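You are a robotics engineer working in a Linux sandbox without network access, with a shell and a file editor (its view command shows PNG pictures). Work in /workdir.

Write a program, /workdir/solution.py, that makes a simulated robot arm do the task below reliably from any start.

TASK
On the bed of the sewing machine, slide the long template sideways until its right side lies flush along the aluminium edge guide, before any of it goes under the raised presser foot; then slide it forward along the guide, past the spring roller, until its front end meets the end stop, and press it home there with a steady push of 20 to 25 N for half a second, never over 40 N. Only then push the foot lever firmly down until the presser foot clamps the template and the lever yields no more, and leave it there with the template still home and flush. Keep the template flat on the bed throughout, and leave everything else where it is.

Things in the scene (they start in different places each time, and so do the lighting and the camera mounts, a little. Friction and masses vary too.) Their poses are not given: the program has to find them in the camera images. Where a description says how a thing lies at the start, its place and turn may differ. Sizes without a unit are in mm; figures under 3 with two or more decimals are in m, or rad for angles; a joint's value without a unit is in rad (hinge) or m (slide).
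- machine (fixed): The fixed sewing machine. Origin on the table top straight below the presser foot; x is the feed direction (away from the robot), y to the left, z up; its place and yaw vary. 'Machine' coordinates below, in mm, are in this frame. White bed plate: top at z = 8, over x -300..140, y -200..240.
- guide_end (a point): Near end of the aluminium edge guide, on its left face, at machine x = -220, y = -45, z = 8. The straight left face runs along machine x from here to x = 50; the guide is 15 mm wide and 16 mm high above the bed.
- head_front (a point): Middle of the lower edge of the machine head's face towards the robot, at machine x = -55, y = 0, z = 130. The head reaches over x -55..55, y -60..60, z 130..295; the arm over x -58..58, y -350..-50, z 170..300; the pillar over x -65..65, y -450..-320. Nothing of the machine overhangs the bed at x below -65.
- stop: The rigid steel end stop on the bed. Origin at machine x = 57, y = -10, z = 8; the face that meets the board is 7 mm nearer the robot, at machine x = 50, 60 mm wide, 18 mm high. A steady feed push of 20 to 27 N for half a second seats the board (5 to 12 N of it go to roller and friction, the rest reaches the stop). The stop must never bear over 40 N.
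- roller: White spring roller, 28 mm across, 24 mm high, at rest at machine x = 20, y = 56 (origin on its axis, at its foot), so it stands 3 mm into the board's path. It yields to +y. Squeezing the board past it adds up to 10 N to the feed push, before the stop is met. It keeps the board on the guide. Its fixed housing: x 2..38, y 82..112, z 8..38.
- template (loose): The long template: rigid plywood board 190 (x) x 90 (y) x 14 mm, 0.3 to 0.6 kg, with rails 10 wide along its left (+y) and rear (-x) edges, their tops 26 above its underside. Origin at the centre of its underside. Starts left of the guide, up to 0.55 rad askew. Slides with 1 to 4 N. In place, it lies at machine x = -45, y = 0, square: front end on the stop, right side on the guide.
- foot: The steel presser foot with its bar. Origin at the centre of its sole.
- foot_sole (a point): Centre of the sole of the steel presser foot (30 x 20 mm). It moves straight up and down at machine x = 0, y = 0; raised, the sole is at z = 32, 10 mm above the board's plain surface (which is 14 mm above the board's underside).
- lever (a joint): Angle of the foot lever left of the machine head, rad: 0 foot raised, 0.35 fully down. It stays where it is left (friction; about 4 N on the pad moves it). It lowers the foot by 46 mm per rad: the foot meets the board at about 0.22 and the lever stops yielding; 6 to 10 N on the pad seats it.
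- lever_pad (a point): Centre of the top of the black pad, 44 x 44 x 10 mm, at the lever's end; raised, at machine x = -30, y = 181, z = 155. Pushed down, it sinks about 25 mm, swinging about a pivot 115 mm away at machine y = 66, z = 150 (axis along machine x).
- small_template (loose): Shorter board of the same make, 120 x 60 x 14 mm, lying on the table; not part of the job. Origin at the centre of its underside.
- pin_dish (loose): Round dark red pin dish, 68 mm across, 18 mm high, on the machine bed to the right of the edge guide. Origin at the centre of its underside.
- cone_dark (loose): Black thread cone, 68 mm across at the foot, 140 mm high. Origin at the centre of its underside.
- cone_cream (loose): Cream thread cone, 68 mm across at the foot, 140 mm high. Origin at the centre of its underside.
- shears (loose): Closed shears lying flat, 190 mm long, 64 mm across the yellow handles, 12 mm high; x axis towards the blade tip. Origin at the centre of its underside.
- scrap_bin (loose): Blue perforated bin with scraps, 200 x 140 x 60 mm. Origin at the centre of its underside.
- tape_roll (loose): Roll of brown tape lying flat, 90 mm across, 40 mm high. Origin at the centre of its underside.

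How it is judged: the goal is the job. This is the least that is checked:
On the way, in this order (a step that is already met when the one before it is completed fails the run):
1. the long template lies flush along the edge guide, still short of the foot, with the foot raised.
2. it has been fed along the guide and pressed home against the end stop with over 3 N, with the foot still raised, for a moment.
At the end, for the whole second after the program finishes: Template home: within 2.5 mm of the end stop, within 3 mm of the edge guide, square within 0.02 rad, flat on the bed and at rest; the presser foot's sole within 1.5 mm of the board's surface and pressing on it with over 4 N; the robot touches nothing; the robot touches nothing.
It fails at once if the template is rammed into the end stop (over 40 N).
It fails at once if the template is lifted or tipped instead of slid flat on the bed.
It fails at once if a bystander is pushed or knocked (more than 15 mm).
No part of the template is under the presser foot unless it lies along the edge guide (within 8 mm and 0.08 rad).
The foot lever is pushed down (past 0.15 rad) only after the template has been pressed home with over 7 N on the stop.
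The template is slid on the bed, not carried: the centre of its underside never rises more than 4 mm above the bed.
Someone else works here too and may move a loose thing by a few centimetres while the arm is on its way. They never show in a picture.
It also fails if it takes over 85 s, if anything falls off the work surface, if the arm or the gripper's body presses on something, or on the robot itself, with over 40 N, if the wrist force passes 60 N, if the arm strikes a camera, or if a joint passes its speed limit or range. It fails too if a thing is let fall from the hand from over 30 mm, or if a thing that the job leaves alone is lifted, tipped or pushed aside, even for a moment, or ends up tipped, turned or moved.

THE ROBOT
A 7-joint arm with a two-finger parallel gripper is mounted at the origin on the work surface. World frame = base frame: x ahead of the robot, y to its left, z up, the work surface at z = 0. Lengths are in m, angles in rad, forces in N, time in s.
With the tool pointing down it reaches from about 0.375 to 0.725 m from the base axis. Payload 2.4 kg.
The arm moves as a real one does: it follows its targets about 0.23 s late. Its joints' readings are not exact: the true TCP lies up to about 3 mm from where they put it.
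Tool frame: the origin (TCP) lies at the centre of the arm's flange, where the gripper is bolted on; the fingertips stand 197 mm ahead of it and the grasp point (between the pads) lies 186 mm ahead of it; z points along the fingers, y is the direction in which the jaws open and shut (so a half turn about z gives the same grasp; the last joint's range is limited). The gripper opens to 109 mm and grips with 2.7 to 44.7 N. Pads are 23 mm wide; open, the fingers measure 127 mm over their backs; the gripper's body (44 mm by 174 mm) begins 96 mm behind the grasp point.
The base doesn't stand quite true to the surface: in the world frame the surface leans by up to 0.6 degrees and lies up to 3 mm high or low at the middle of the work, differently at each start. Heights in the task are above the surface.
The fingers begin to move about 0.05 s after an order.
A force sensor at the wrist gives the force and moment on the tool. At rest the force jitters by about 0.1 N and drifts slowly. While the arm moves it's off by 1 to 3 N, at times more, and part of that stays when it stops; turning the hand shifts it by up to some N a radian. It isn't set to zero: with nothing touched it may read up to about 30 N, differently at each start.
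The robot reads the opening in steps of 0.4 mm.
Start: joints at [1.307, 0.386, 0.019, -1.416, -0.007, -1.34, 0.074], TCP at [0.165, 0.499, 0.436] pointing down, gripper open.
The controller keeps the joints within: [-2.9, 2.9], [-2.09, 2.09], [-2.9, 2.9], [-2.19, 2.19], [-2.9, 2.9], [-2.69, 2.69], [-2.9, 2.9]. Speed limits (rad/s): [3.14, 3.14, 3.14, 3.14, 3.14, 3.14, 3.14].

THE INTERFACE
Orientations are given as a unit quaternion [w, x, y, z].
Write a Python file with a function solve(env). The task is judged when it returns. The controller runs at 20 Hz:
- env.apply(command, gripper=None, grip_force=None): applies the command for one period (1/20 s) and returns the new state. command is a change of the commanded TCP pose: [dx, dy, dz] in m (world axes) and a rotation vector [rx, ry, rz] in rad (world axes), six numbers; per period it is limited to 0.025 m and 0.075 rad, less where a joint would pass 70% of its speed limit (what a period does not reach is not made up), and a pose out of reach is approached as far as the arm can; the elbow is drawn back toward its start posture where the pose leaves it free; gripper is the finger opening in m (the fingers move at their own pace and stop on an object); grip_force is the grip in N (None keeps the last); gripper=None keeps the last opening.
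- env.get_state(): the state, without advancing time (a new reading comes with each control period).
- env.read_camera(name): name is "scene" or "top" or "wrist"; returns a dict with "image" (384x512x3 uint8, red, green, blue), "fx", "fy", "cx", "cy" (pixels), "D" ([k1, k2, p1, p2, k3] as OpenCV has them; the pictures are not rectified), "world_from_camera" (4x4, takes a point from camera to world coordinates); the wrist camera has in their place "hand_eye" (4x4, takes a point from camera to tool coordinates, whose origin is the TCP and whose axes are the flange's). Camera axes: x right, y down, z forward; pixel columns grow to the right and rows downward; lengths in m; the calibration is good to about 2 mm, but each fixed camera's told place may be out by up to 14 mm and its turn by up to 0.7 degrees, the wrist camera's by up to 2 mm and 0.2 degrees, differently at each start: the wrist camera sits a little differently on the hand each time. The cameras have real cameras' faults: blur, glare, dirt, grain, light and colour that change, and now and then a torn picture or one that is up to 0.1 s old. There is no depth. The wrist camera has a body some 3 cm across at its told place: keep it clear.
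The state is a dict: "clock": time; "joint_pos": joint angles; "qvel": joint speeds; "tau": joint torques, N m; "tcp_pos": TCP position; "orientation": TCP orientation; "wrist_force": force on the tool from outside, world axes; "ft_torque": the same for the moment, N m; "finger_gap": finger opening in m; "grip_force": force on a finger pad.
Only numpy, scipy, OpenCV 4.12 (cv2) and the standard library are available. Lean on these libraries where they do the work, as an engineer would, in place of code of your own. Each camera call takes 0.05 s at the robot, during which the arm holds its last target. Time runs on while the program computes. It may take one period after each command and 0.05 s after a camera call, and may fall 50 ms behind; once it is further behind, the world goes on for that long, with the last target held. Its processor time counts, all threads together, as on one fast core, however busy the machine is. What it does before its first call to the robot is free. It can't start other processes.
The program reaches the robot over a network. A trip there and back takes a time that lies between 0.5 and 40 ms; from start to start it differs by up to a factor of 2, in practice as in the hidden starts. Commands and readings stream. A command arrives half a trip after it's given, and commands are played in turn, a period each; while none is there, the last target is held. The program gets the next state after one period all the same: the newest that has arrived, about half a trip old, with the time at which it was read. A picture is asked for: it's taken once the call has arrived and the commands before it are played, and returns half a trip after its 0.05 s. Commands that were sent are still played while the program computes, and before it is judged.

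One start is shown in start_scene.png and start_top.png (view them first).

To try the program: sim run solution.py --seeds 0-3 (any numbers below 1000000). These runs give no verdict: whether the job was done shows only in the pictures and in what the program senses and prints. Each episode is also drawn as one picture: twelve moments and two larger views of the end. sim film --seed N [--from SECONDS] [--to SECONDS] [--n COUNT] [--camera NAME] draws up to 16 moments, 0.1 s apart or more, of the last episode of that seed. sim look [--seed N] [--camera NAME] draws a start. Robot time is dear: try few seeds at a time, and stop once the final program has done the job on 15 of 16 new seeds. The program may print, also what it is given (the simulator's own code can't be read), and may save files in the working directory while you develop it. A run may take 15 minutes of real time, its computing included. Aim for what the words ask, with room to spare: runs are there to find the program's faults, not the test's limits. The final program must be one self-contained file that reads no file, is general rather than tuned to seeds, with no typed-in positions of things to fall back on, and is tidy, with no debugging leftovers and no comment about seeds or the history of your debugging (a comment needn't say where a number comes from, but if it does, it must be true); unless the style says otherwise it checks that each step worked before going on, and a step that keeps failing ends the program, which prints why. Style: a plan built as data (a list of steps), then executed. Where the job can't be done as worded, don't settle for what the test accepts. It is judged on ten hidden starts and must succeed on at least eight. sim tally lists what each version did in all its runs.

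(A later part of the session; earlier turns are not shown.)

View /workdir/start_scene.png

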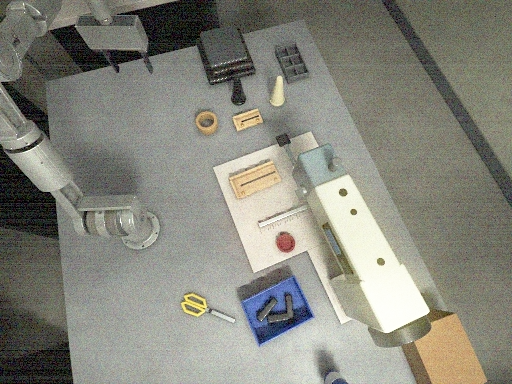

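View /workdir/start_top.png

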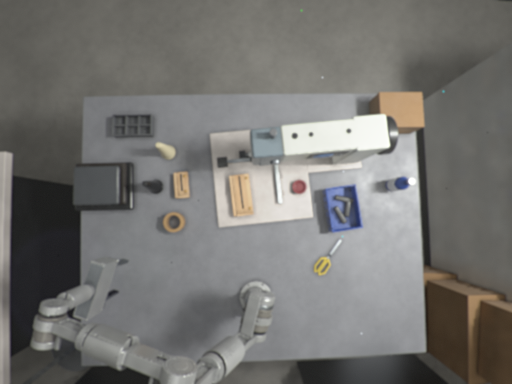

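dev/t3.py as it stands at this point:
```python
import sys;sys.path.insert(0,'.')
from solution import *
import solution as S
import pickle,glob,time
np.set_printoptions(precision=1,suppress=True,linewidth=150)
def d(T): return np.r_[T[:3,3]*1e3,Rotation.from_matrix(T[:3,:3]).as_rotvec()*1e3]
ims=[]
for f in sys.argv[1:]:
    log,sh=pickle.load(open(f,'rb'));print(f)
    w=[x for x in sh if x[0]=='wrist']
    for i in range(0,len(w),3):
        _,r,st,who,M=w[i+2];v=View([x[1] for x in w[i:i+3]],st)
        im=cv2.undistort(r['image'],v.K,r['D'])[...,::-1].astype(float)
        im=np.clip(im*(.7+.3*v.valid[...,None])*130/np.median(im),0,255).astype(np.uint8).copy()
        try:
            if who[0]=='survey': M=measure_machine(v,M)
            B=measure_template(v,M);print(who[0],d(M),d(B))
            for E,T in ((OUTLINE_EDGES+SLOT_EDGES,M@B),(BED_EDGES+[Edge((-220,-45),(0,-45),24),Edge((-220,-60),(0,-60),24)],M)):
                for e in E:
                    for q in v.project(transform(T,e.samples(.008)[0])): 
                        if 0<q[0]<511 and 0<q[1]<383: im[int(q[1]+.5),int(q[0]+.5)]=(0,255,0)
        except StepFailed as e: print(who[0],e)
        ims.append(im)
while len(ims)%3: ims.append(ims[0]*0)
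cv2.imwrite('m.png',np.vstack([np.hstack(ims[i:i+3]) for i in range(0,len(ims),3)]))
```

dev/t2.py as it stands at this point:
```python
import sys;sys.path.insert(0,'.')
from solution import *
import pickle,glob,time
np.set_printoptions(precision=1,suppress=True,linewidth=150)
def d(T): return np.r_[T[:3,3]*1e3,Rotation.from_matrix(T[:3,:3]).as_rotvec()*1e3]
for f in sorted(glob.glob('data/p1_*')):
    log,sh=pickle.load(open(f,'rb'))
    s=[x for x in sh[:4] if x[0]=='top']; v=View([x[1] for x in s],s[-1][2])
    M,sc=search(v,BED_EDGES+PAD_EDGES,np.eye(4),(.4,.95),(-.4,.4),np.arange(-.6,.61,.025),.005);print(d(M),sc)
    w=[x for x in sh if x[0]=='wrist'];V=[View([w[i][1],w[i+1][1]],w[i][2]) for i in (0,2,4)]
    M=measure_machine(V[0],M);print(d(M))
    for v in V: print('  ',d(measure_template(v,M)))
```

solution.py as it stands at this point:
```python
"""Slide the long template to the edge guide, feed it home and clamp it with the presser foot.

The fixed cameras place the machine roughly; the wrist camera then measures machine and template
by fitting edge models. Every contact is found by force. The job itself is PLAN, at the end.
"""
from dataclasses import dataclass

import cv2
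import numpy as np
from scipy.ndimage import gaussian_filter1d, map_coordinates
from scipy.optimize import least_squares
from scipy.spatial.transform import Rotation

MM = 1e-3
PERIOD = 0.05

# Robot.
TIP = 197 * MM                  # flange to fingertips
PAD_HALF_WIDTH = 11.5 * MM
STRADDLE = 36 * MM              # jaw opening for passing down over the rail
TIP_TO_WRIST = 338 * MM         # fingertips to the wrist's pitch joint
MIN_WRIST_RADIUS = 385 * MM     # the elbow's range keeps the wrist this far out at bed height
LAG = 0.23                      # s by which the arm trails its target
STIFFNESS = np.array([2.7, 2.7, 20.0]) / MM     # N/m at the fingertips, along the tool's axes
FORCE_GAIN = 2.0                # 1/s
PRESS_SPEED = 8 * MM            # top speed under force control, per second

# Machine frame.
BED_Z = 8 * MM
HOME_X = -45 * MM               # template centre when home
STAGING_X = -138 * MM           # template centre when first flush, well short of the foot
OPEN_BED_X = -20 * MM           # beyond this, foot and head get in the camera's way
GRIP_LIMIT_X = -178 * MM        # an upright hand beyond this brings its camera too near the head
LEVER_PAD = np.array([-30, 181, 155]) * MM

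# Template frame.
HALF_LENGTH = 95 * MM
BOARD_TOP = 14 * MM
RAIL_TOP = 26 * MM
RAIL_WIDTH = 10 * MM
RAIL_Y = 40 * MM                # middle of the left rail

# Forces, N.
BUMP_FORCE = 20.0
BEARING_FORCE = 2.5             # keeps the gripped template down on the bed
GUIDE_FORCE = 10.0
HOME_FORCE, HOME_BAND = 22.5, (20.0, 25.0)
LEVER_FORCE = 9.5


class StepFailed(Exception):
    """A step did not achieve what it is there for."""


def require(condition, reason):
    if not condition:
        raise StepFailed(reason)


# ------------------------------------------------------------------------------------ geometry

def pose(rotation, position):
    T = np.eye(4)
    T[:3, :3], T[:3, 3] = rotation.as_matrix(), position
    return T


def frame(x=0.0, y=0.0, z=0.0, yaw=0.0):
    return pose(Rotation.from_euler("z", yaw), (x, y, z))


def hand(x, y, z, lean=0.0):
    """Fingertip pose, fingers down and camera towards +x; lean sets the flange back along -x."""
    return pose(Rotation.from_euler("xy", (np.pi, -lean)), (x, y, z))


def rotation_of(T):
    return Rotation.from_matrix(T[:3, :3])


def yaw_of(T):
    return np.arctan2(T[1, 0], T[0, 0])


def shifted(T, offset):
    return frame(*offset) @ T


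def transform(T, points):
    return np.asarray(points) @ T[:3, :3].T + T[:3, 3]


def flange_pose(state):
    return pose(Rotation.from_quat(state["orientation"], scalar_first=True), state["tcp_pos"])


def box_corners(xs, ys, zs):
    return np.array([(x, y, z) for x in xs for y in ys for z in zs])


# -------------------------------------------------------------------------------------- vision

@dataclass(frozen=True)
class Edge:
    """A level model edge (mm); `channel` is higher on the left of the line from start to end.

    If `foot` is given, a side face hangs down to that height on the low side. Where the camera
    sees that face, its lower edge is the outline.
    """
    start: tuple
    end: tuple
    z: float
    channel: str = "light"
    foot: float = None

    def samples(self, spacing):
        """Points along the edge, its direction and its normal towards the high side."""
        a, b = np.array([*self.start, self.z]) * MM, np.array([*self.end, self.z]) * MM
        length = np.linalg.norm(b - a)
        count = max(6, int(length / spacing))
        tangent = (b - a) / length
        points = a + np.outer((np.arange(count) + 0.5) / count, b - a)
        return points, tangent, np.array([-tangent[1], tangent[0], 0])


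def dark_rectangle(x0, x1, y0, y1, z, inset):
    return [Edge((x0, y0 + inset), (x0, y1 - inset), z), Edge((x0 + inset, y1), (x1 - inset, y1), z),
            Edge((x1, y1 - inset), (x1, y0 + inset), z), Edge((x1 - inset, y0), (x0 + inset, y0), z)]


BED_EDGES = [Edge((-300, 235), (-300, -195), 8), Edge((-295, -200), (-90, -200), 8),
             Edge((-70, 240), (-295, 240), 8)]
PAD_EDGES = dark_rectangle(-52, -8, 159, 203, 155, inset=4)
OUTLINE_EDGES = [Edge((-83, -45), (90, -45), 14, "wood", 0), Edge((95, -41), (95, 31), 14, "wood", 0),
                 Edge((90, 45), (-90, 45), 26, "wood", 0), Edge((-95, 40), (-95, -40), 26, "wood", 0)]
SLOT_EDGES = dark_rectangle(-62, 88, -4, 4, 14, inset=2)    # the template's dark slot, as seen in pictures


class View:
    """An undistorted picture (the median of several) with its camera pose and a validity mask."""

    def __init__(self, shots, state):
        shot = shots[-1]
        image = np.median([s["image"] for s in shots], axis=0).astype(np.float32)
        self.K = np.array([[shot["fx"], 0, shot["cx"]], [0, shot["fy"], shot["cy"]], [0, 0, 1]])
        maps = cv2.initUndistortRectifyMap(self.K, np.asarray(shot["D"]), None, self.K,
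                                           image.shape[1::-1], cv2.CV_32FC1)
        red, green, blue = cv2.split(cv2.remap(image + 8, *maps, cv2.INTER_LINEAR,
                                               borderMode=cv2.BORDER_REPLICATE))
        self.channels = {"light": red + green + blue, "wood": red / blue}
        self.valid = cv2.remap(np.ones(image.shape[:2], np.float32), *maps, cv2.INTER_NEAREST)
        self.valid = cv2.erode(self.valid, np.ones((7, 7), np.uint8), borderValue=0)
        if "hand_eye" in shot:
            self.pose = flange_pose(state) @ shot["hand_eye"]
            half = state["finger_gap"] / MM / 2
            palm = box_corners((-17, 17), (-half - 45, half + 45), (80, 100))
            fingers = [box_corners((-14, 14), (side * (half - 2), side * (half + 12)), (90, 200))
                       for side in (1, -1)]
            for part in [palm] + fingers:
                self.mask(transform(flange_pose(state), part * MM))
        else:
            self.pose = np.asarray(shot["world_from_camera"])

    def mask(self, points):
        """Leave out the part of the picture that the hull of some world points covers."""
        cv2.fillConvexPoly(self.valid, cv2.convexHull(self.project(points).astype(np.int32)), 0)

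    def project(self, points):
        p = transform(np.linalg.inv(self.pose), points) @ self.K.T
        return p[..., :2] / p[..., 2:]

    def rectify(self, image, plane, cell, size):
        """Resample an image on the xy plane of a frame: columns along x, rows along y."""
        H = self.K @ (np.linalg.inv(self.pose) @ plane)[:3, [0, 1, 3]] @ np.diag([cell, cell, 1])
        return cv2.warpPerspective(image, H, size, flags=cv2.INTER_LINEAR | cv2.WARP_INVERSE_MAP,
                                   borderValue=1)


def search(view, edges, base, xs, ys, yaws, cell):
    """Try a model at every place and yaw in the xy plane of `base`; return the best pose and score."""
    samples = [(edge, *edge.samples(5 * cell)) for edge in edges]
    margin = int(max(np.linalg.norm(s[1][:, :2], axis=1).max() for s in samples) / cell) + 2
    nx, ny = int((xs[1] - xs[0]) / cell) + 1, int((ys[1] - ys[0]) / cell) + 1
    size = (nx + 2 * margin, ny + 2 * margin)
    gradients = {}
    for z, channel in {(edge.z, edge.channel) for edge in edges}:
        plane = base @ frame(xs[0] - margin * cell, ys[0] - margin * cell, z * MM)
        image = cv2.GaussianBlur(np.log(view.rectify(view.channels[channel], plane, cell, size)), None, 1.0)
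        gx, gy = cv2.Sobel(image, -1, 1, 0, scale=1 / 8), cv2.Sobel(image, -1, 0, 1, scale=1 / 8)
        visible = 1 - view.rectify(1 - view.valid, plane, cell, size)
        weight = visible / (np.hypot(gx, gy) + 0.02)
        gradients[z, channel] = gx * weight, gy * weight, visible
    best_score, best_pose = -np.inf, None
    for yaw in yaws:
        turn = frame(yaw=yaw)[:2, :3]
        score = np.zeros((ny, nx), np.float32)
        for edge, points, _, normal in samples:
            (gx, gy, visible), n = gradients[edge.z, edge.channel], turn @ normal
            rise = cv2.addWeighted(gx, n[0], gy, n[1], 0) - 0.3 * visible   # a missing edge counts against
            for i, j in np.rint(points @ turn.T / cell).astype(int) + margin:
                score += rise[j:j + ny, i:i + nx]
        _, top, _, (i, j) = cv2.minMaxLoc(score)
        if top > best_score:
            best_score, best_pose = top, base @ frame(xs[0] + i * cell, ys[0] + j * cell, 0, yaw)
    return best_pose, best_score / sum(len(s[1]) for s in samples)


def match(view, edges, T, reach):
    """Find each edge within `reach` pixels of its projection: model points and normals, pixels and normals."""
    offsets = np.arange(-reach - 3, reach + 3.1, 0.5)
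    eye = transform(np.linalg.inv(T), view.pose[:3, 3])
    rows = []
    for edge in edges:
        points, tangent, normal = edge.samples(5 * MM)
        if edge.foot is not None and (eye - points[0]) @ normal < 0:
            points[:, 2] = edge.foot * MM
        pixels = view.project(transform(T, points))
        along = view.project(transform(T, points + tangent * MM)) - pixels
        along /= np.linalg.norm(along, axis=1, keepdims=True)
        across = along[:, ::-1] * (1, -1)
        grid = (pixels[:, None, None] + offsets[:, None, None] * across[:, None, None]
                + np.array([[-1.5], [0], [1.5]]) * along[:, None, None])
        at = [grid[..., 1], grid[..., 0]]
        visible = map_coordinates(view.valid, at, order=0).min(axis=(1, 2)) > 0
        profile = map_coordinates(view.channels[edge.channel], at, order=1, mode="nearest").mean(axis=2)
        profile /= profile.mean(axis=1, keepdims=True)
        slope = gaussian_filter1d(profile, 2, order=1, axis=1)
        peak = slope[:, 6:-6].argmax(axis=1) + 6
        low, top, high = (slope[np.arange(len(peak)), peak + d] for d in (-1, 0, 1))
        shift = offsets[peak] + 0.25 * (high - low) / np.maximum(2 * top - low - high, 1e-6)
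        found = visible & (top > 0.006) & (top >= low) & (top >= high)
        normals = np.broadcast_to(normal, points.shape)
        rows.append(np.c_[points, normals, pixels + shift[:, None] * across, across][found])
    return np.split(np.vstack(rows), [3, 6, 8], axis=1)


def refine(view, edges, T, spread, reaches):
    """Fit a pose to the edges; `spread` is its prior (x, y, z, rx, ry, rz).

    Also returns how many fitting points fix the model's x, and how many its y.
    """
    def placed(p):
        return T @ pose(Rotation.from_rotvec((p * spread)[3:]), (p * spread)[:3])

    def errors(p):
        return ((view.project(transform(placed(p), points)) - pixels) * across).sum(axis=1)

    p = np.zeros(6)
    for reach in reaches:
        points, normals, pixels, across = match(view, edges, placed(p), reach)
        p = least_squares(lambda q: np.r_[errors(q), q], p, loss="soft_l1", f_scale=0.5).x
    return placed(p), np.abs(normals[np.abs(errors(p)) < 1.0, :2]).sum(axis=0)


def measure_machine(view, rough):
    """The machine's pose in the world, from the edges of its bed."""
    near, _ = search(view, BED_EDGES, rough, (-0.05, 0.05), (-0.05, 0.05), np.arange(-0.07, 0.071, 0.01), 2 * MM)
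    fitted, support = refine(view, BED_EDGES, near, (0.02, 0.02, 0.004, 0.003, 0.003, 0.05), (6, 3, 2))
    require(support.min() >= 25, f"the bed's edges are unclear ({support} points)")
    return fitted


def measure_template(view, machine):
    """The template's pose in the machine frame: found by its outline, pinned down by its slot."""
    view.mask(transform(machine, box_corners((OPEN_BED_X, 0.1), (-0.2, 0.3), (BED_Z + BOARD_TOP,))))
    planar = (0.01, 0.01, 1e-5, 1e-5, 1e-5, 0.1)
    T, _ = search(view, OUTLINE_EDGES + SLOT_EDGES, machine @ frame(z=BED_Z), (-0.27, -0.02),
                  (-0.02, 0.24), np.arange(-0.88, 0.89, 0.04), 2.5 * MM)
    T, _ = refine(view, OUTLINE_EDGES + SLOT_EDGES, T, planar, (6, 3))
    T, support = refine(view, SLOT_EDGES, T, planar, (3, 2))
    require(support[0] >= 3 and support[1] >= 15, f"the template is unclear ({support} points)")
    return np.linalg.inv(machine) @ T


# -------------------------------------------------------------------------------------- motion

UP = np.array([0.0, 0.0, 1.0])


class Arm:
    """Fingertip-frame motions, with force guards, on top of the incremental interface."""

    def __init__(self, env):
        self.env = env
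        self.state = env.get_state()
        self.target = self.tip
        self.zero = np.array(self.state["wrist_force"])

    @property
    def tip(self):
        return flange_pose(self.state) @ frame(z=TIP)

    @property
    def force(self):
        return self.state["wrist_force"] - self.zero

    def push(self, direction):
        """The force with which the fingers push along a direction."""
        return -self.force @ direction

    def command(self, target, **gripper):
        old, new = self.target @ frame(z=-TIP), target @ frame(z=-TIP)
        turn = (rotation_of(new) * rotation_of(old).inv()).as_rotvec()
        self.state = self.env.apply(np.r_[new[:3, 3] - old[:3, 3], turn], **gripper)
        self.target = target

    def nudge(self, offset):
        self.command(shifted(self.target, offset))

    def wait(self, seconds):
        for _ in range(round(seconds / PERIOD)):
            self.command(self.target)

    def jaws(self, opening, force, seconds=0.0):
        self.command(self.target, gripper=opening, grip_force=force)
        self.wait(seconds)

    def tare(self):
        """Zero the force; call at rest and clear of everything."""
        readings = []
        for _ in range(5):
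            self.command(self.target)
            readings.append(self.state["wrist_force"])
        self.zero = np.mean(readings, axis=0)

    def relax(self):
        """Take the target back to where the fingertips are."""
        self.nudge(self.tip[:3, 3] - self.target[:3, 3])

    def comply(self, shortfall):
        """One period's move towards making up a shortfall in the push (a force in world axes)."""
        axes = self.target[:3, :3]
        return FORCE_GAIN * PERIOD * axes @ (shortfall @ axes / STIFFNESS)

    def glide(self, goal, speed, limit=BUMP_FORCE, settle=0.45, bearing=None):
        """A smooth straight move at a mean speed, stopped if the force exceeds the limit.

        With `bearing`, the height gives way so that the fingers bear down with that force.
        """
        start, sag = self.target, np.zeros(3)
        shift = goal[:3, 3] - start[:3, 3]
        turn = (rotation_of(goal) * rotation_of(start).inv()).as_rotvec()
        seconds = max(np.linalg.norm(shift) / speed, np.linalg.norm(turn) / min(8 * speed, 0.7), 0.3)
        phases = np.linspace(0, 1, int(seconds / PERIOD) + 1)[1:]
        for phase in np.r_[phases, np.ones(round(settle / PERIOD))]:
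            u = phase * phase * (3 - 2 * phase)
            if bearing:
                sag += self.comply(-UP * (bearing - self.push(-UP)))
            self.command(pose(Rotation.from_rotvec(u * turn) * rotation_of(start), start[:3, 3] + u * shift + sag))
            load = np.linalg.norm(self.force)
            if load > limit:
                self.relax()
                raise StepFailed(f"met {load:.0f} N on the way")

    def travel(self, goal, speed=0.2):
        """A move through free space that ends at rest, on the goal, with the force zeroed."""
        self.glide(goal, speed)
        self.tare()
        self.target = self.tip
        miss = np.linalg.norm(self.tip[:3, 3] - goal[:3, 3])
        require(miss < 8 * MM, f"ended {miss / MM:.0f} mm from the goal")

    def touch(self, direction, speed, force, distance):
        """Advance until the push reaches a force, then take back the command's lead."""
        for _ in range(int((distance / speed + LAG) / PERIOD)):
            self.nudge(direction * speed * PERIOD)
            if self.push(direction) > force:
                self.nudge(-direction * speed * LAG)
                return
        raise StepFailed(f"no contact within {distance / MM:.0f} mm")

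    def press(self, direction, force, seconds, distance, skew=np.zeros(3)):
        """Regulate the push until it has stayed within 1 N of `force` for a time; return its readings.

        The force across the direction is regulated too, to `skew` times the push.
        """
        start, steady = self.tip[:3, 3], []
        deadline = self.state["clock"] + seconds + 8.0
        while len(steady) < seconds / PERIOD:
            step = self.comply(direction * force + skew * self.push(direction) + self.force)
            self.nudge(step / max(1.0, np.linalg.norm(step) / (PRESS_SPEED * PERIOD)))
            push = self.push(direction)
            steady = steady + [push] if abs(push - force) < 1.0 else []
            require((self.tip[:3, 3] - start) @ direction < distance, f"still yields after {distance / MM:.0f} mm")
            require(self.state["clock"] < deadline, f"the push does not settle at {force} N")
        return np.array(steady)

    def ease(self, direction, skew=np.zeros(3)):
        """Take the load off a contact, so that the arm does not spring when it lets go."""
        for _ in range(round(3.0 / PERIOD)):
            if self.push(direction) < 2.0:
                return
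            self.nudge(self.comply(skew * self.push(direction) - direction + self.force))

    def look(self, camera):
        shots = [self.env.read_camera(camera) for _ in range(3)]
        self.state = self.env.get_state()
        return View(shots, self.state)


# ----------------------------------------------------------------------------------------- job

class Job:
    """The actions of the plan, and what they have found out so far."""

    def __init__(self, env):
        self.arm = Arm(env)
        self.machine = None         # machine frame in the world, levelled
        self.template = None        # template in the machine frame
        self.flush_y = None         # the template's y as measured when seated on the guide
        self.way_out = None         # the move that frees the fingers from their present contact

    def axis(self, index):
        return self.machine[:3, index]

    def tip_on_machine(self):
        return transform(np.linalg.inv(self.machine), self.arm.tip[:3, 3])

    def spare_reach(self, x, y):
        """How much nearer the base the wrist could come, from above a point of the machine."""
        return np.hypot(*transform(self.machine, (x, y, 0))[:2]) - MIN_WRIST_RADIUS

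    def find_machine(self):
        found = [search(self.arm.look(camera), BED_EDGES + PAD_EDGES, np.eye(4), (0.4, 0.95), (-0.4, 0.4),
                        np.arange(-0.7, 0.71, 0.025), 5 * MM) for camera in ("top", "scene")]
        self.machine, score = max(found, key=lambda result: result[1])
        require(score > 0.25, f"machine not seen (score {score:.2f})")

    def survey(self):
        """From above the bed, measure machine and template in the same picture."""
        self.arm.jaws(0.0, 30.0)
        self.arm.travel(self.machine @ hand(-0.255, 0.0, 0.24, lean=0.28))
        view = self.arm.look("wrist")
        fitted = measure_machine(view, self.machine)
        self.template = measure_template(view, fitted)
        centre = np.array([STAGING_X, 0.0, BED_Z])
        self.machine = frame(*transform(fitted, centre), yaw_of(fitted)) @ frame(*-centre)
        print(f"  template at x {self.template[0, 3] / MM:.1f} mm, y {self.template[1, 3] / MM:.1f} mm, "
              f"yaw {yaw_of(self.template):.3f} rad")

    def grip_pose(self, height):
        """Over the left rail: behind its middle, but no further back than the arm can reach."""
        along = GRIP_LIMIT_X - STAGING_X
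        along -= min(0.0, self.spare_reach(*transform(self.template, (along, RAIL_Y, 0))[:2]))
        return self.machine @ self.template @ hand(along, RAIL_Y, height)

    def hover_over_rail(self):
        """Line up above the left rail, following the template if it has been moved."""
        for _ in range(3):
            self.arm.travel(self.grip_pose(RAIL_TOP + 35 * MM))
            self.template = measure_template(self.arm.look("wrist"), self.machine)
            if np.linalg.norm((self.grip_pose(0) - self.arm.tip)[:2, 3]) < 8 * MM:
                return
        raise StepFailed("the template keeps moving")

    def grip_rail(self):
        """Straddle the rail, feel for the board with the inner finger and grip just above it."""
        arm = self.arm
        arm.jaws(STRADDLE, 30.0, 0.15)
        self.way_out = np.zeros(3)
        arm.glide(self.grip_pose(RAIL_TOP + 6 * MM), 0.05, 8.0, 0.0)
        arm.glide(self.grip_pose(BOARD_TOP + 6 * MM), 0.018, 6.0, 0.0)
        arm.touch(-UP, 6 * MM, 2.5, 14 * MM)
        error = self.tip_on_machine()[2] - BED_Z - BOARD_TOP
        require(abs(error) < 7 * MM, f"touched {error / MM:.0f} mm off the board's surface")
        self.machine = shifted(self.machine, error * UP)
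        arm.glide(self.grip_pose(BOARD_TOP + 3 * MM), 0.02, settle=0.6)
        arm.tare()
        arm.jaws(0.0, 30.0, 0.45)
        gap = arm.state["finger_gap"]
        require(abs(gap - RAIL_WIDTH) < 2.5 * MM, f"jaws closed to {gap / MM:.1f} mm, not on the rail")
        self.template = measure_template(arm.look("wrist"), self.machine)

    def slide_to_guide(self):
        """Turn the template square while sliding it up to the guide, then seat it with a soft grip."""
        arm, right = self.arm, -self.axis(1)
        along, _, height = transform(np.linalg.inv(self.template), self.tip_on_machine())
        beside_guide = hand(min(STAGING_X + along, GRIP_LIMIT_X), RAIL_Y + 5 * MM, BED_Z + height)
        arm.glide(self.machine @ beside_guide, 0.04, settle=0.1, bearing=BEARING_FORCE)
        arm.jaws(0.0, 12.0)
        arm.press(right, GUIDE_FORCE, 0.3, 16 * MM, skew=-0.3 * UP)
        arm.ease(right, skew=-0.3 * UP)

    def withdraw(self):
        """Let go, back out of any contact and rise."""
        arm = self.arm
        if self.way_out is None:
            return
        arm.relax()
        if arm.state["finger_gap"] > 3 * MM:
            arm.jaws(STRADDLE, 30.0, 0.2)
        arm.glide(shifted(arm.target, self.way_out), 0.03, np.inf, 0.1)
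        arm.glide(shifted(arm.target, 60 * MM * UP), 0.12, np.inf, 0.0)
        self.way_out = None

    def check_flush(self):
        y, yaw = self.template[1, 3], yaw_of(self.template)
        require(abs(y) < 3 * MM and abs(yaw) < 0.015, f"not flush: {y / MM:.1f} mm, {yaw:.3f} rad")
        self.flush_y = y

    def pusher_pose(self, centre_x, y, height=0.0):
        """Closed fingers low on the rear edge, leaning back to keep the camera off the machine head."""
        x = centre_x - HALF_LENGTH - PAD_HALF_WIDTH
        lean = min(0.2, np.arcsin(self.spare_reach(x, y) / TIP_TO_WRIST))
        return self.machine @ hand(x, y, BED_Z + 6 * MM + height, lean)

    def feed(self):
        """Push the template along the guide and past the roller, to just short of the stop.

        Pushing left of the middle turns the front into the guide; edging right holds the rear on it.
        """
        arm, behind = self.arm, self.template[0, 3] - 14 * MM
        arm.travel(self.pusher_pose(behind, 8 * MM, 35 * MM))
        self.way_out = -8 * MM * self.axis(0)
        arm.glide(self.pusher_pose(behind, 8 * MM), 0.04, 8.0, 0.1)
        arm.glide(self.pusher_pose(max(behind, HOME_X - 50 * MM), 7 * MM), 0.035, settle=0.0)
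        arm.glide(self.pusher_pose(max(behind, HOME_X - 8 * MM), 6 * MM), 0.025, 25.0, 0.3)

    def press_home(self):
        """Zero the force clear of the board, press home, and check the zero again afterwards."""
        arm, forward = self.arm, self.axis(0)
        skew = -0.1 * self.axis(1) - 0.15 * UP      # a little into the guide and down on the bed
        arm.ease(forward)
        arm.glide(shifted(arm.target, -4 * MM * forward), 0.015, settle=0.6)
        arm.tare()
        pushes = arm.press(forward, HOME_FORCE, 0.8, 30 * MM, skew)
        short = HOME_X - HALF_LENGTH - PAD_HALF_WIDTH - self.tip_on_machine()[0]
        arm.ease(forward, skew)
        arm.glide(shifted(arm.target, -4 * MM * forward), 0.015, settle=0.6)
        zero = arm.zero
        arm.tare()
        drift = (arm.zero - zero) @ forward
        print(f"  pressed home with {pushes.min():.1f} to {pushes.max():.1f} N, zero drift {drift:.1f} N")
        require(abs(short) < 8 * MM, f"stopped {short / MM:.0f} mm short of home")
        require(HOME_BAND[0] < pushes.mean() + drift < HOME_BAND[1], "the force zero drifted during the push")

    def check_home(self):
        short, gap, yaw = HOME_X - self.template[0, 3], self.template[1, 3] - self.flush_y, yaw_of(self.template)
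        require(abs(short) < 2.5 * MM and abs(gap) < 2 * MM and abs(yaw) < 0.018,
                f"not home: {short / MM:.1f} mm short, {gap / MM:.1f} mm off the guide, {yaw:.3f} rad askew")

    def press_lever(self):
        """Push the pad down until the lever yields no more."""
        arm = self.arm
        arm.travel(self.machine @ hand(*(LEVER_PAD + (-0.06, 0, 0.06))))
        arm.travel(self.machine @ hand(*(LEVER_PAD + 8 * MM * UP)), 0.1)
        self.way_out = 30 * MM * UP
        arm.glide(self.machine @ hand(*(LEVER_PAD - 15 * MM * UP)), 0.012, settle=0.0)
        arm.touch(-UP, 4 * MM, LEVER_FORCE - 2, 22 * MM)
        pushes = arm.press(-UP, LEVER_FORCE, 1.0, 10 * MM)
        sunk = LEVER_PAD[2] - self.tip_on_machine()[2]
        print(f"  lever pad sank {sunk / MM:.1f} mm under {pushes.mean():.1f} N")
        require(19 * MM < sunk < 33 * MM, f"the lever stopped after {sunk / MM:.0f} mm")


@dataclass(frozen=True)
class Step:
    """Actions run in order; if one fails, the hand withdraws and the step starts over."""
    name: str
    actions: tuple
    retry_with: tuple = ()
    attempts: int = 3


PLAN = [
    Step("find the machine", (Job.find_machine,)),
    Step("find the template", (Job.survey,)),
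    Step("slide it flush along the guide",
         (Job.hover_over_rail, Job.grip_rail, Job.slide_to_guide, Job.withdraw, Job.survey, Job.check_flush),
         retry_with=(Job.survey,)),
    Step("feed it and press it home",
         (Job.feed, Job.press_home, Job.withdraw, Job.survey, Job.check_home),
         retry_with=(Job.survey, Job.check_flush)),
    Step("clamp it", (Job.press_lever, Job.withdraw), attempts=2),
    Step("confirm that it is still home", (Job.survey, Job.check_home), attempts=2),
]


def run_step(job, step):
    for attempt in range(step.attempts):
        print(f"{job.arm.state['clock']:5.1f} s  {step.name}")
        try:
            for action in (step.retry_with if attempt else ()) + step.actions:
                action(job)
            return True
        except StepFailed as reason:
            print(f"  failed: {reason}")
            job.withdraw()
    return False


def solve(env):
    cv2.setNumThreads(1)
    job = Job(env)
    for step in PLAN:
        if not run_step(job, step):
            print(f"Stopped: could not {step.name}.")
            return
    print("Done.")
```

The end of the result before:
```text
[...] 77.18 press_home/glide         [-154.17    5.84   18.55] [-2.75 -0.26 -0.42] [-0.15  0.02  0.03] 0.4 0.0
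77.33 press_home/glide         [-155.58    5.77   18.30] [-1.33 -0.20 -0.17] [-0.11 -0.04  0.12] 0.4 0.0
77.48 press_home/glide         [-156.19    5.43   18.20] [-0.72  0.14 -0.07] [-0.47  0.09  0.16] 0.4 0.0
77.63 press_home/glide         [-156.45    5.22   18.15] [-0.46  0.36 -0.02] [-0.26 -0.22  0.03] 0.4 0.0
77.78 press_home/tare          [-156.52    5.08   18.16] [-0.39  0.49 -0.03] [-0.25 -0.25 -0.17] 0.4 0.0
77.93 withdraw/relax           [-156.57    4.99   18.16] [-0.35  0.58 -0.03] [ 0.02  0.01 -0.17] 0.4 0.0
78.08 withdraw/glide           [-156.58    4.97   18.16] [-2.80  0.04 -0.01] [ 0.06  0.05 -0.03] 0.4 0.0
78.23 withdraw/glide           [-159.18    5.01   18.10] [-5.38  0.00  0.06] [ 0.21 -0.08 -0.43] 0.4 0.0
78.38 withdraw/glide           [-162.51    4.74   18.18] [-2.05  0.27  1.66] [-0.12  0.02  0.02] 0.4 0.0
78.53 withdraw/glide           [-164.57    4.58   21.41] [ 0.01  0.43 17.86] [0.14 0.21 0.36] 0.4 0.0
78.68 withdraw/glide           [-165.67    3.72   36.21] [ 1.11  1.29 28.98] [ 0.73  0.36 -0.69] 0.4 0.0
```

```bash
cd /workdir; python3 dev/t3.py data/r_1799224479234.pkl; python3 -c "
import cv2
m=cv2.imread('m.png');cv2.imwrite('z.png',cv2.resize(m[384:600,700:900],None,fx=4,fy=4))"
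```

View /workdir/m.png

View /workdir/z.png

```text
data/r_1799224479234.pkl
survey [673.7 -35.1   1.1  -0.1   1.1 108.5] [-157.8  104.4    8.    -0.    -0.   -99.4]
hover_over_rail [673.8 -35.1   1.3   0.    0.  108.5] [-157.4  104.5    8.     0.    -0.   -99.8]
grip_rail [673.8 -35.1   1.1   0.    0.  108.5] [-158.1  105.4    8.     0.    -0.  -103.4]
survey [674.1 -35.1   1.5   0.1   0.8 109.1] [-137.5   -0.4    8.    -0.    -0.     0.2]
survey [674.2 -34.4   1.5  -0.    0.6 110.2] [-65.2  -0.1   8.   -0.    0.    6.5]
survey [674.  -35.4   1.3  -0.    1.3 108.2] [-65.2  -0.1   8.   -0.    0.   10. ]
survey [674.2 -34.4   1.6  -0.1   0.5 110. ] [-65.6   0.9   8.   -0.    0.   -1.5]
survey [674.1 -35.4   1.4  -0.    1.  108.4] [-65.9   0.9   8.   -0.    0.   -2. ]
survey [674.2 -34.9   1.6  -0.1   0.5 109.3] [-65.3   1.    8.   -0.    0.   -1.6]
```

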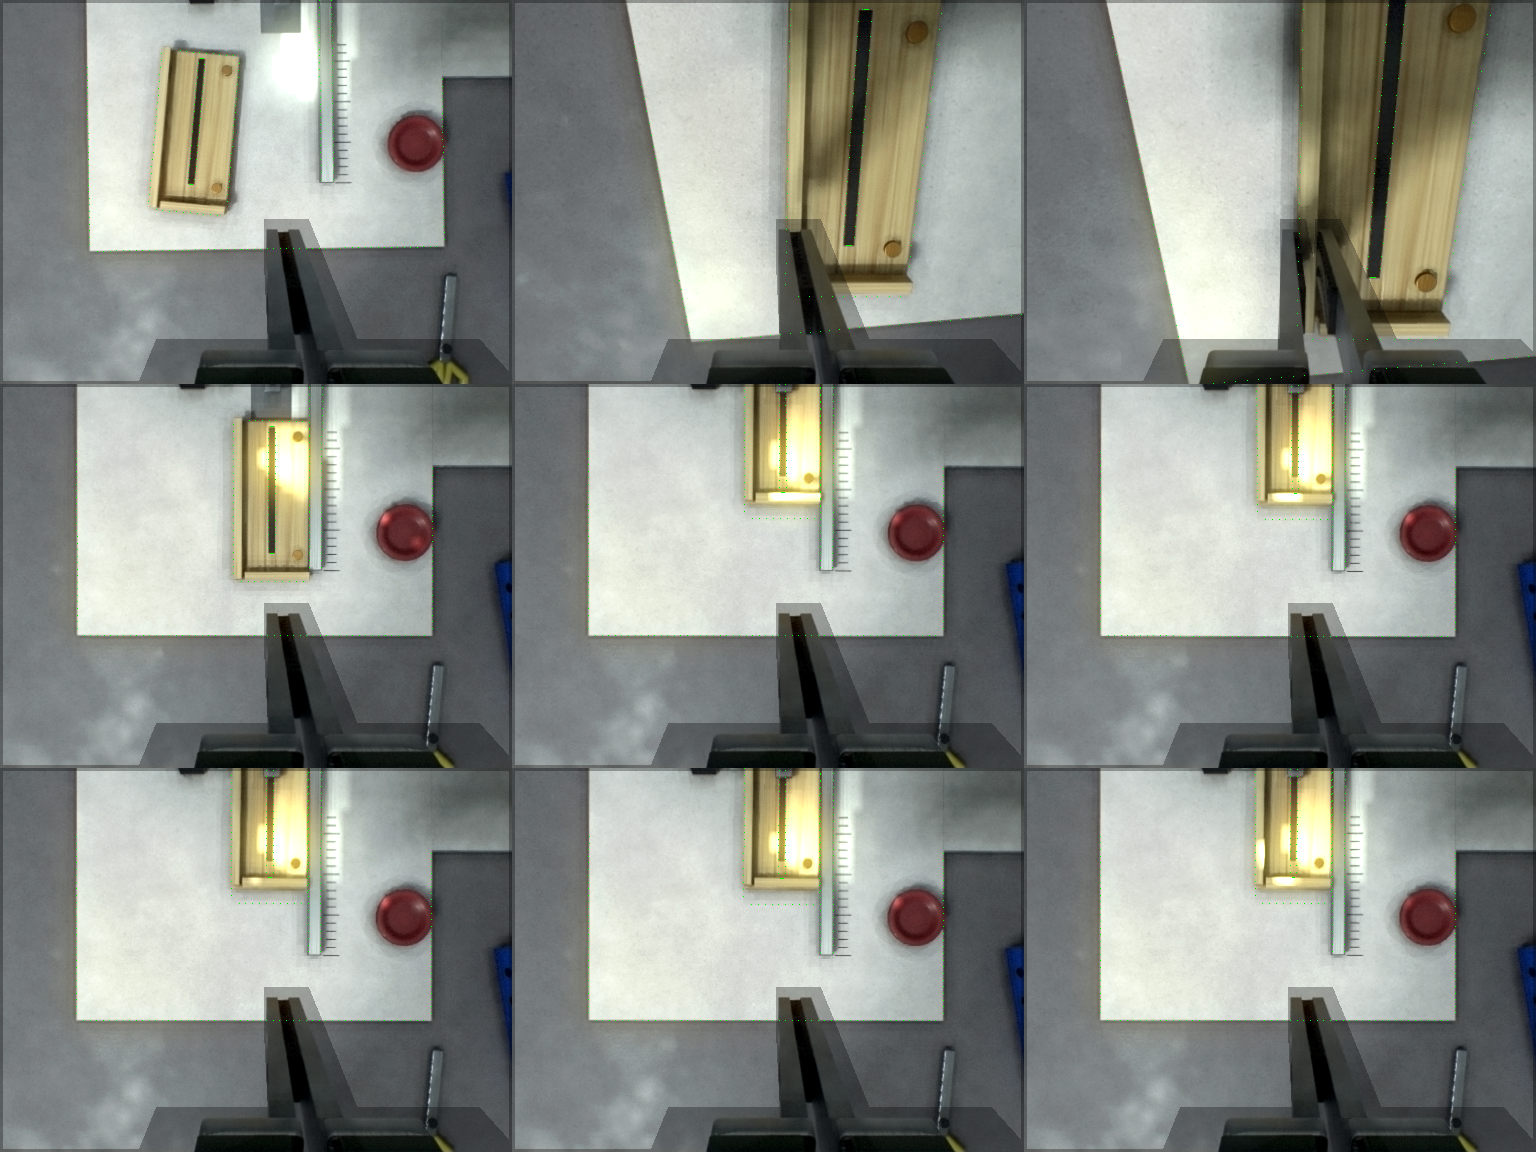

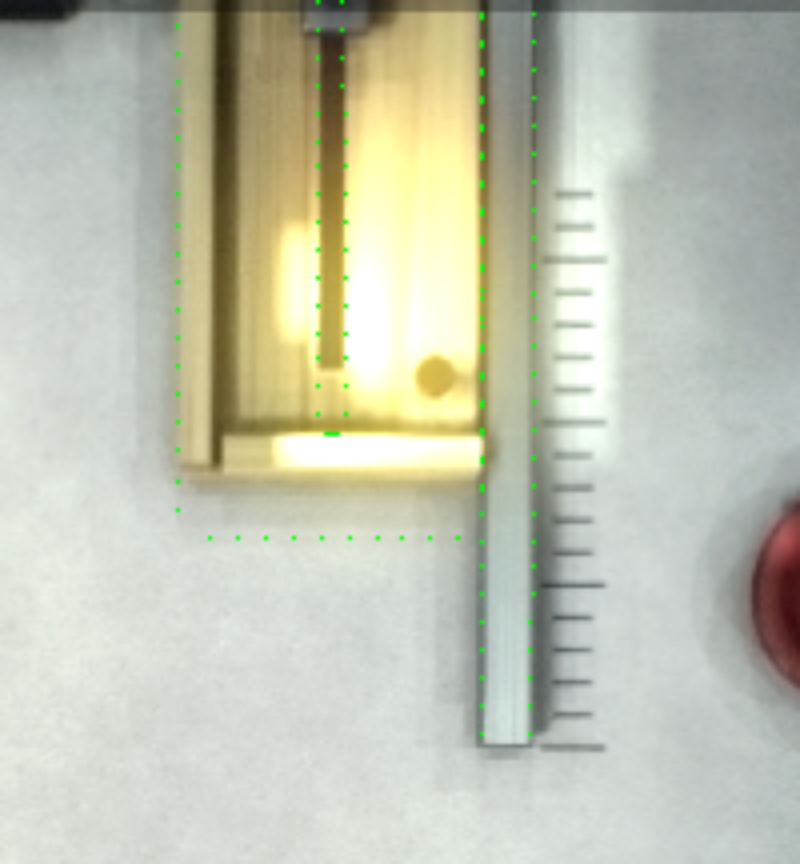

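```bash
cd /workdir; python3 - <<'E'
s=open('solution.py').read()
def rep(a,b):
    global s
    assert s.count(a)==1,a
    s=s.replace(a,b)
def between(a,b,new):
    global s
    i=s.index(a);j=s.index(b,i) if b else len(s)
    s=s[:i]+new+s[j:]
rep("from dataclasses import dataclass","from collections import Counter\nfrom dataclasses import dataclass, replace")
rep("np.array([2.7, 2.7, 20.0]) / MM     # N/m at the fingertips, along the tool's axes","np.array([1.5, 1.5, 9.0]) / MM      # N/m at the fingertips: level, level, upright")
rep("PRESS_SPEED = 8 * MM ","PRESS_SPEED = 12 * MM")
rep("BEARING_FORCE = 2.5 ","BEARING_FORCE = 4.0 ")
rep("HOME_FORCE, HOME_BAND = 22.5,","HOME_FORCE, HOME_BAND = 23.0,")
between("SLOT_EDGES =","class View",'''RAIL_EDGES = [Edge((-80, 35), (90, 35), 26), Edge((-85, -40), (-85, 30), 26)]
SLOT_EDGES = dark_rectangle(-62.5, 87.5, -4, 4, 14, inset=2)    # the dark slot, sized from pictures


''')
between("    T, _ = search(view, OUTLINE_EDGES","    require(support[0]",'''    sharp = RAIL_EDGES + SLOT_EDGES
    lower_outline = [replace(edge, z=edge.foot) for edge in OUTLINE_EDGES]
    T, _ = search(view, sharp + OUTLINE_EDGES + lower_outline, machine @ frame(z=BED_Z), (-0.27, -0.02),
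                  (-0.02, 0.24), np.arange(-0.88, 0.89, 0.04), 2.5 * MM)
    T, _ = refine(view, sharp + OUTLINE_EDGES, T, planar, (6, 3))
    T, support = refine(view, sharp, T, planar, (3, 2))
''')
rep("support[0] >= 3 and support[1] >= 15","support[0] >= 5 and support[1] >= 20")
rep("pinned down by its slot.","pinned down by slot and rails.")
between("    def relax(","    def glide(",'''    @property
    def lead(self):
        """From the fingertips to their target: lag when moving, spring deflection when pushing."""
        return self.target[:3, 3] - self.tip[:3, 3]

    def comply(self, push):
        """One period's move towards pushing with a force (world axes)."""
        return FORCE_GAIN * PERIOD * (push + self.force) / STIFFNESS

''')
rep('''            if bearing:
                sag += self.comply(-UP * (bearing - self.push(-UP)))
''','''            if bearing:
                sag += self.comply(-UP * bearing) * UP
''')
rep("                self.relax()\n","                self.nudge(-self.lead)\n")
between("    def press(","    def look(",'''    def press(self, direction, force, seconds, distance, aside=np.zeros(3)):
        """Regulate the push until it has stayed within 1 N of `force` for a time; return its readings.

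        The force across the direction is regulated to `aside`. A leaning hand dips as it springs
        back about the wrist, so the target rises in step with the deflection.
        """
        start, lead, steady = self.tip[:3, 3], self.lead, []
        deadline = self.state["clock"] + seconds + 8.0
        while len(steady) < seconds / PERIOD:
            step = self.comply(direction * force + aside)
            step -= direction * max(0.0, step @ direction - PRESS_SPEED * PERIOD)
            rise = (self.lead - lead)[:2] @ self.target[:2, 2]
            lead = self.lead
            self.nudge(step + rise * UP)
            push = self.push(direction)
            steady = steady + [push] if abs(push - force) < 1.0 else []
            require((self.tip[:3, 3] - start) @ direction < distance, f"still yields after {distance / MM:.0f} mm")
            require(self.state["clock"] < deadline, f"the push does not settle at {force} N")
        return np.array(steady)

    def back_off(self, offset, settle=0.0):
        """Unwind the deflection without dragging upwards, then move by an offset."""
        relaxed = shifted(self.target, -self.lead - 0.3 * MM * UP)
        self.glide(relaxed, 0.025, np.inf, 0.0)
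        self.glide(shifted(relaxed, offset), 0.04, np.inf, settle)

''')
between("    def survey(","    def hover_over_rail",'''    def survey(self, viewpoint):
        """From above the bed, measure machine and template in the same picture."""
        self.arm.jaws(0.0, 30.0)
        self.arm.travel(self.machine @ viewpoint)
        view = self.arm.look("wrist")
        fitted = measure_machine(view, self.machine)
        self.template = measure_template(view, fitted)
        centre = np.array([STAGING_X, 0.0, BED_Z])
        self.machine = frame(*transform(fitted, centre), yaw_of(fitted)) @ frame(*-centre)
        print(f"  template at x {self.template[0, 3] / MM:.1f} mm, y {self.template[1, 3] / MM:.1f} mm, "
              f"yaw {yaw_of(self.template):.3f} rad")

    def inspect(self, check):
        """Survey and check; look once more from elsewhere before believing bad news, in case of glare."""
        for viewpoint in VIEWPOINTS:
            try:
                self.survey(viewpoint)
                return check(self)
            except StepFailed:
                if viewpoint is VIEWPOINTS[-1]:
                    raise

    def grip_pose(self, height):
        """Over the left rail: behind its middle, but no further back than the arm can reach."""
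        along = GRIP_LIMIT_X - STAGING_X
        x, y, _ = transform(self.template, (along, RAIL_Y, 0))
        along += max(0.0, -self.spare_reach(x, y))
        return self.machine @ self.template @ hand(along, RAIL_Y, height)

    def check_grippable(self):
        x, y, _ = transform(np.linalg.inv(self.machine), self.grip_pose(0)[:3, 3])
        require(x < GRIP_LIMIT_X + 12 * MM or y > 100 * MM, "the template is too near the head to be gripped")

''')
rep('''        for _ in range(3):
            self.arm.travel(self.grip_pose''','''        for _ in range(3):
            self.check_grippable()
            self.arm.travel(self.grip_pose''')
rep("class Job:","VIEWPOINTS = [hand(-0.255, 0.0, 0.24, lean=0.28), hand(-0.235, -0.035, 0.20, lean=0.28)]\n\n\nclass Job:")
s=s.replace("----- job\n\nVIEW","----- job\n\nVIEW")
between("        arm.press(right, GUIDE","    def check_flush",'''        arm.press(right, GUIDE_FORCE, 0.3, 16 * MM, aside=-BEARING_FORCE * UP)

    def withdraw(self):
        """Take the load off, let go, back out of the contact and rise."""
        arm = self.arm
        if self.way_out is None:
            return
        arm.back_off(self.way_out)
        if arm.state["finger_gap"] > 3 * MM:
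            arm.jaws(STRADDLE, 30.0, 0.25)
        arm.glide(shifted(arm.target, 50 * MM * UP), 0.12, np.inf, 0.0)
        self.way_out = None

''')
rep('''        arm, behind = self.arm, self.template[0, 3] - 14 * MM
        arm.travel(self.pusher_pose(behind, 8 * MM, 35 * MM))
''','''        arm, behind = self.arm, self.template[0, 3] - 14 * MM
        arm.travel(self.pusher_pose(behind, 8 * MM, 35 * MM))
        moved = measure_template(arm.look("wrist"), self.machine) - self.template
        require(np.linalg.norm(moved[:2, 3]) < 6 * MM and abs(moved[1, 0]) < 0.03, "the template has been moved")
''')
between("        skew = -0.1","        zero = arm.zero",'''        arm.back_off(-4 * MM * forward, settle=0.6)
        arm.tare()
        aside = -1.5 * self.axis(1) - 2.5 * UP      # a little into the guide and down on the bed
        pushes = arm.press(forward, HOME_FORCE, 0.8, 30 * MM, aside)
        short = HOME_X - HALF_LENGTH - PAD_HALF_WIDTH - self.tip_on_machine()[0]
        arm.back_off(-6 * MM * forward, settle=0.8)
''')
rep("self.way_out = -8 * MM * self.axis(0)","self.way_out = -5 * MM * self.axis(0)")
rep("self.way_out = 30 * MM * UP","self.way_out = 10 * MM * UP")
between("@dataclass(frozen=True)\nclass Step",None,'''@dataclass(frozen=True)
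class Step:
    """Actions, which check their own contacts, or a check made on a fresh survey.

    When a step fails the hand withdraws and the plan resumes `rewind` steps earlier.
    """
    name: str
    actions: tuple = ()
    check: object = None
    rewind: int = 0
    attempts: int = 3


PLAN = [
    Step("find the machine", (Job.find_machine,)),
    Step("find the template", check=Job.check_grippable, rewind=1),
    Step("slide it to the guide", (Job.hover_over_rail, Job.grip_rail, Job.slide_to_guide, Job.withdraw), rewind=1),
    Step("confirm that it is flush", check=Job.check_flush, rewind=1),
    Step("feed it and press it home", (Job.feed, Job.press_home, Job.withdraw), rewind=1),
    Step("confirm that it is home", check=Job.check_home, rewind=2, attempts=2),
    Step("clamp it", (Job.press_lever, Job.withdraw), attempts=2),
    Step("confirm that it is still home", check=Job.check_home, attempts=1),
]


def solve(env):
    cv2.setNumThreads(1)
    job, failures, index = Job(env), Counter(), 0
    while index < len(PLAN):
        step = PLAN[index]
        print(f"{job.arm.state['clock']:4.1f} s  {step.name}")
        try:
            for action in step.actions:
                action(job)
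            if step.check:
                job.inspect(step.check)
            index += 1
        except StepFailed as reason:
            print(f"  failed: {reason}")
            job.withdraw()
            failures[index] += 1
            if failures[index] >= step.attempts:
                print(f"Stopped: could not {step.name} ({reason}).")
                return
            index -= step.rewind
    print(f"Done after {job.arm.state['clock']:.1f} s.")
''')
open('solution.py','w').write(s)
E
python3 dev/t3.py data/r_*; python3 dev/t2.py
```

```text
data/r_1799224196174.pkl
survey [669.8  77.6   5.    0.6  -1.6 -31.2] [-150.7  100.     8.    -0.    -0.  -180.9]
hover_over_rail [669.8  77.6   4.8   0.    0.  -31.2] [-150.1   99.1    8.    -0.     0.  -183. ]
grip_rail [669.8  77.6   5.3   0.    0.  -31.2] [-150.4   99.     8.     0.    -0.  -183.5]
survey [670.   77.7   5.5   0.4  -2.5 -31.4] [-118.    -1.6    8.    -0.    -0.    -1. ]
survey [669.9  77.2   5.2   0.4  -1.9 -31.9] [-45.7  -1.4   8.   -0.   -0.   -5.2]
survey [670.   77.3   5.4   0.3  -2.  -31.9] [-45.7  -1.5   8.   -0.   -0.   -5. ]
data/r_1799224479234.pkl
survey [673.7 -35.1   1.1  -0.1   1.1 108.5] [-157.3  104.5    8.    -0.    -0.  -100.6]
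hover_over_rail [673.8 -35.1   1.3   0.    0.  108.5] [-156.8  104.5    8.     0.    -0.   -99.7]
grip_rail [673.8 -35.1   1.1   0.    0.  108.5] [-160.8  105.8    8.     0.    -0.  -103. ]
survey [674.1 -35.1   1.5   0.1   0.8 109.1] [-137.    -0.2    8.    -0.    -0.    -0.1]
survey [674.2 -34.4   1.5  -0.    0.6 110.2] [-45.1   0.    8.   -0.   -0.   -5.9]
survey [674.  -35.4   1.3  -0.    1.3 108.2] [-45.3   0.    8.   -0.   -0.   -7.5]
survey [674.2 -34.4   1.6  -0.1   0.5 110. ] [-45.5   0.8   8.   -0.   -0.  -11.7]
survey [674.1 -35.4   1.4  -0.    1.  108.4] [-45.7   0.9   8.   -0.   -0.  -15.5]
survey [674.2 -34.9   1.6  -0.1   0.5 109.3] [-45.4   0.9   8.   -0.   -0.   -7.9]
[ 650. -115.    0.    0.    0.  -25.] 0.5639940897623698
[ 637.9 -115.7   -0.     0.5    0.2  -13.6]
   [-143.6  110.9    8.    -0.    -0.    -6.7]
   [-143.6  110.5    8.    -0.    -0.    -7.5]
   [-141.6  112.8    8.    -0.     0.    -6.7]
[680.  75.   0.   0.   0. -50.] 0.538669418870357
[670.4  77.2   5.9   0.6  -1.4 -30.4]
   [-151.1  100.3    8.    -0.    -0.  -180.9]
   [-151.1   99.6    8.    -0.    -0.  -181.8]
   [-148.5  101.2    8.    -0.    -0.  -181.4]
[665. -20.   0.   0.   0. 100.] 0.5535797319914165
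[674.1 -34.4   0.4   0.1   1.  109.6]
   [-157.2  104.5    8.    -0.    -0.  -100.6]
   [-157.4  104.     8.    -0.    -0.  -102.1]
   [-153.6  103.4    8.    -0.    -0.  -101.4]
[640. -15.   0.   0.   0.  25.] 0.5163137201677289
[641.1  -3.8   0.8   1.5  -8.2  21.6]
   [-163.3  104.6    8.    -0.    -0.  -377.1]
   [-163.3  104.1    8.    -0.    -0.  -377.5]
   [-161.3  104.2    8.    -0.     0.  -376.4]
```

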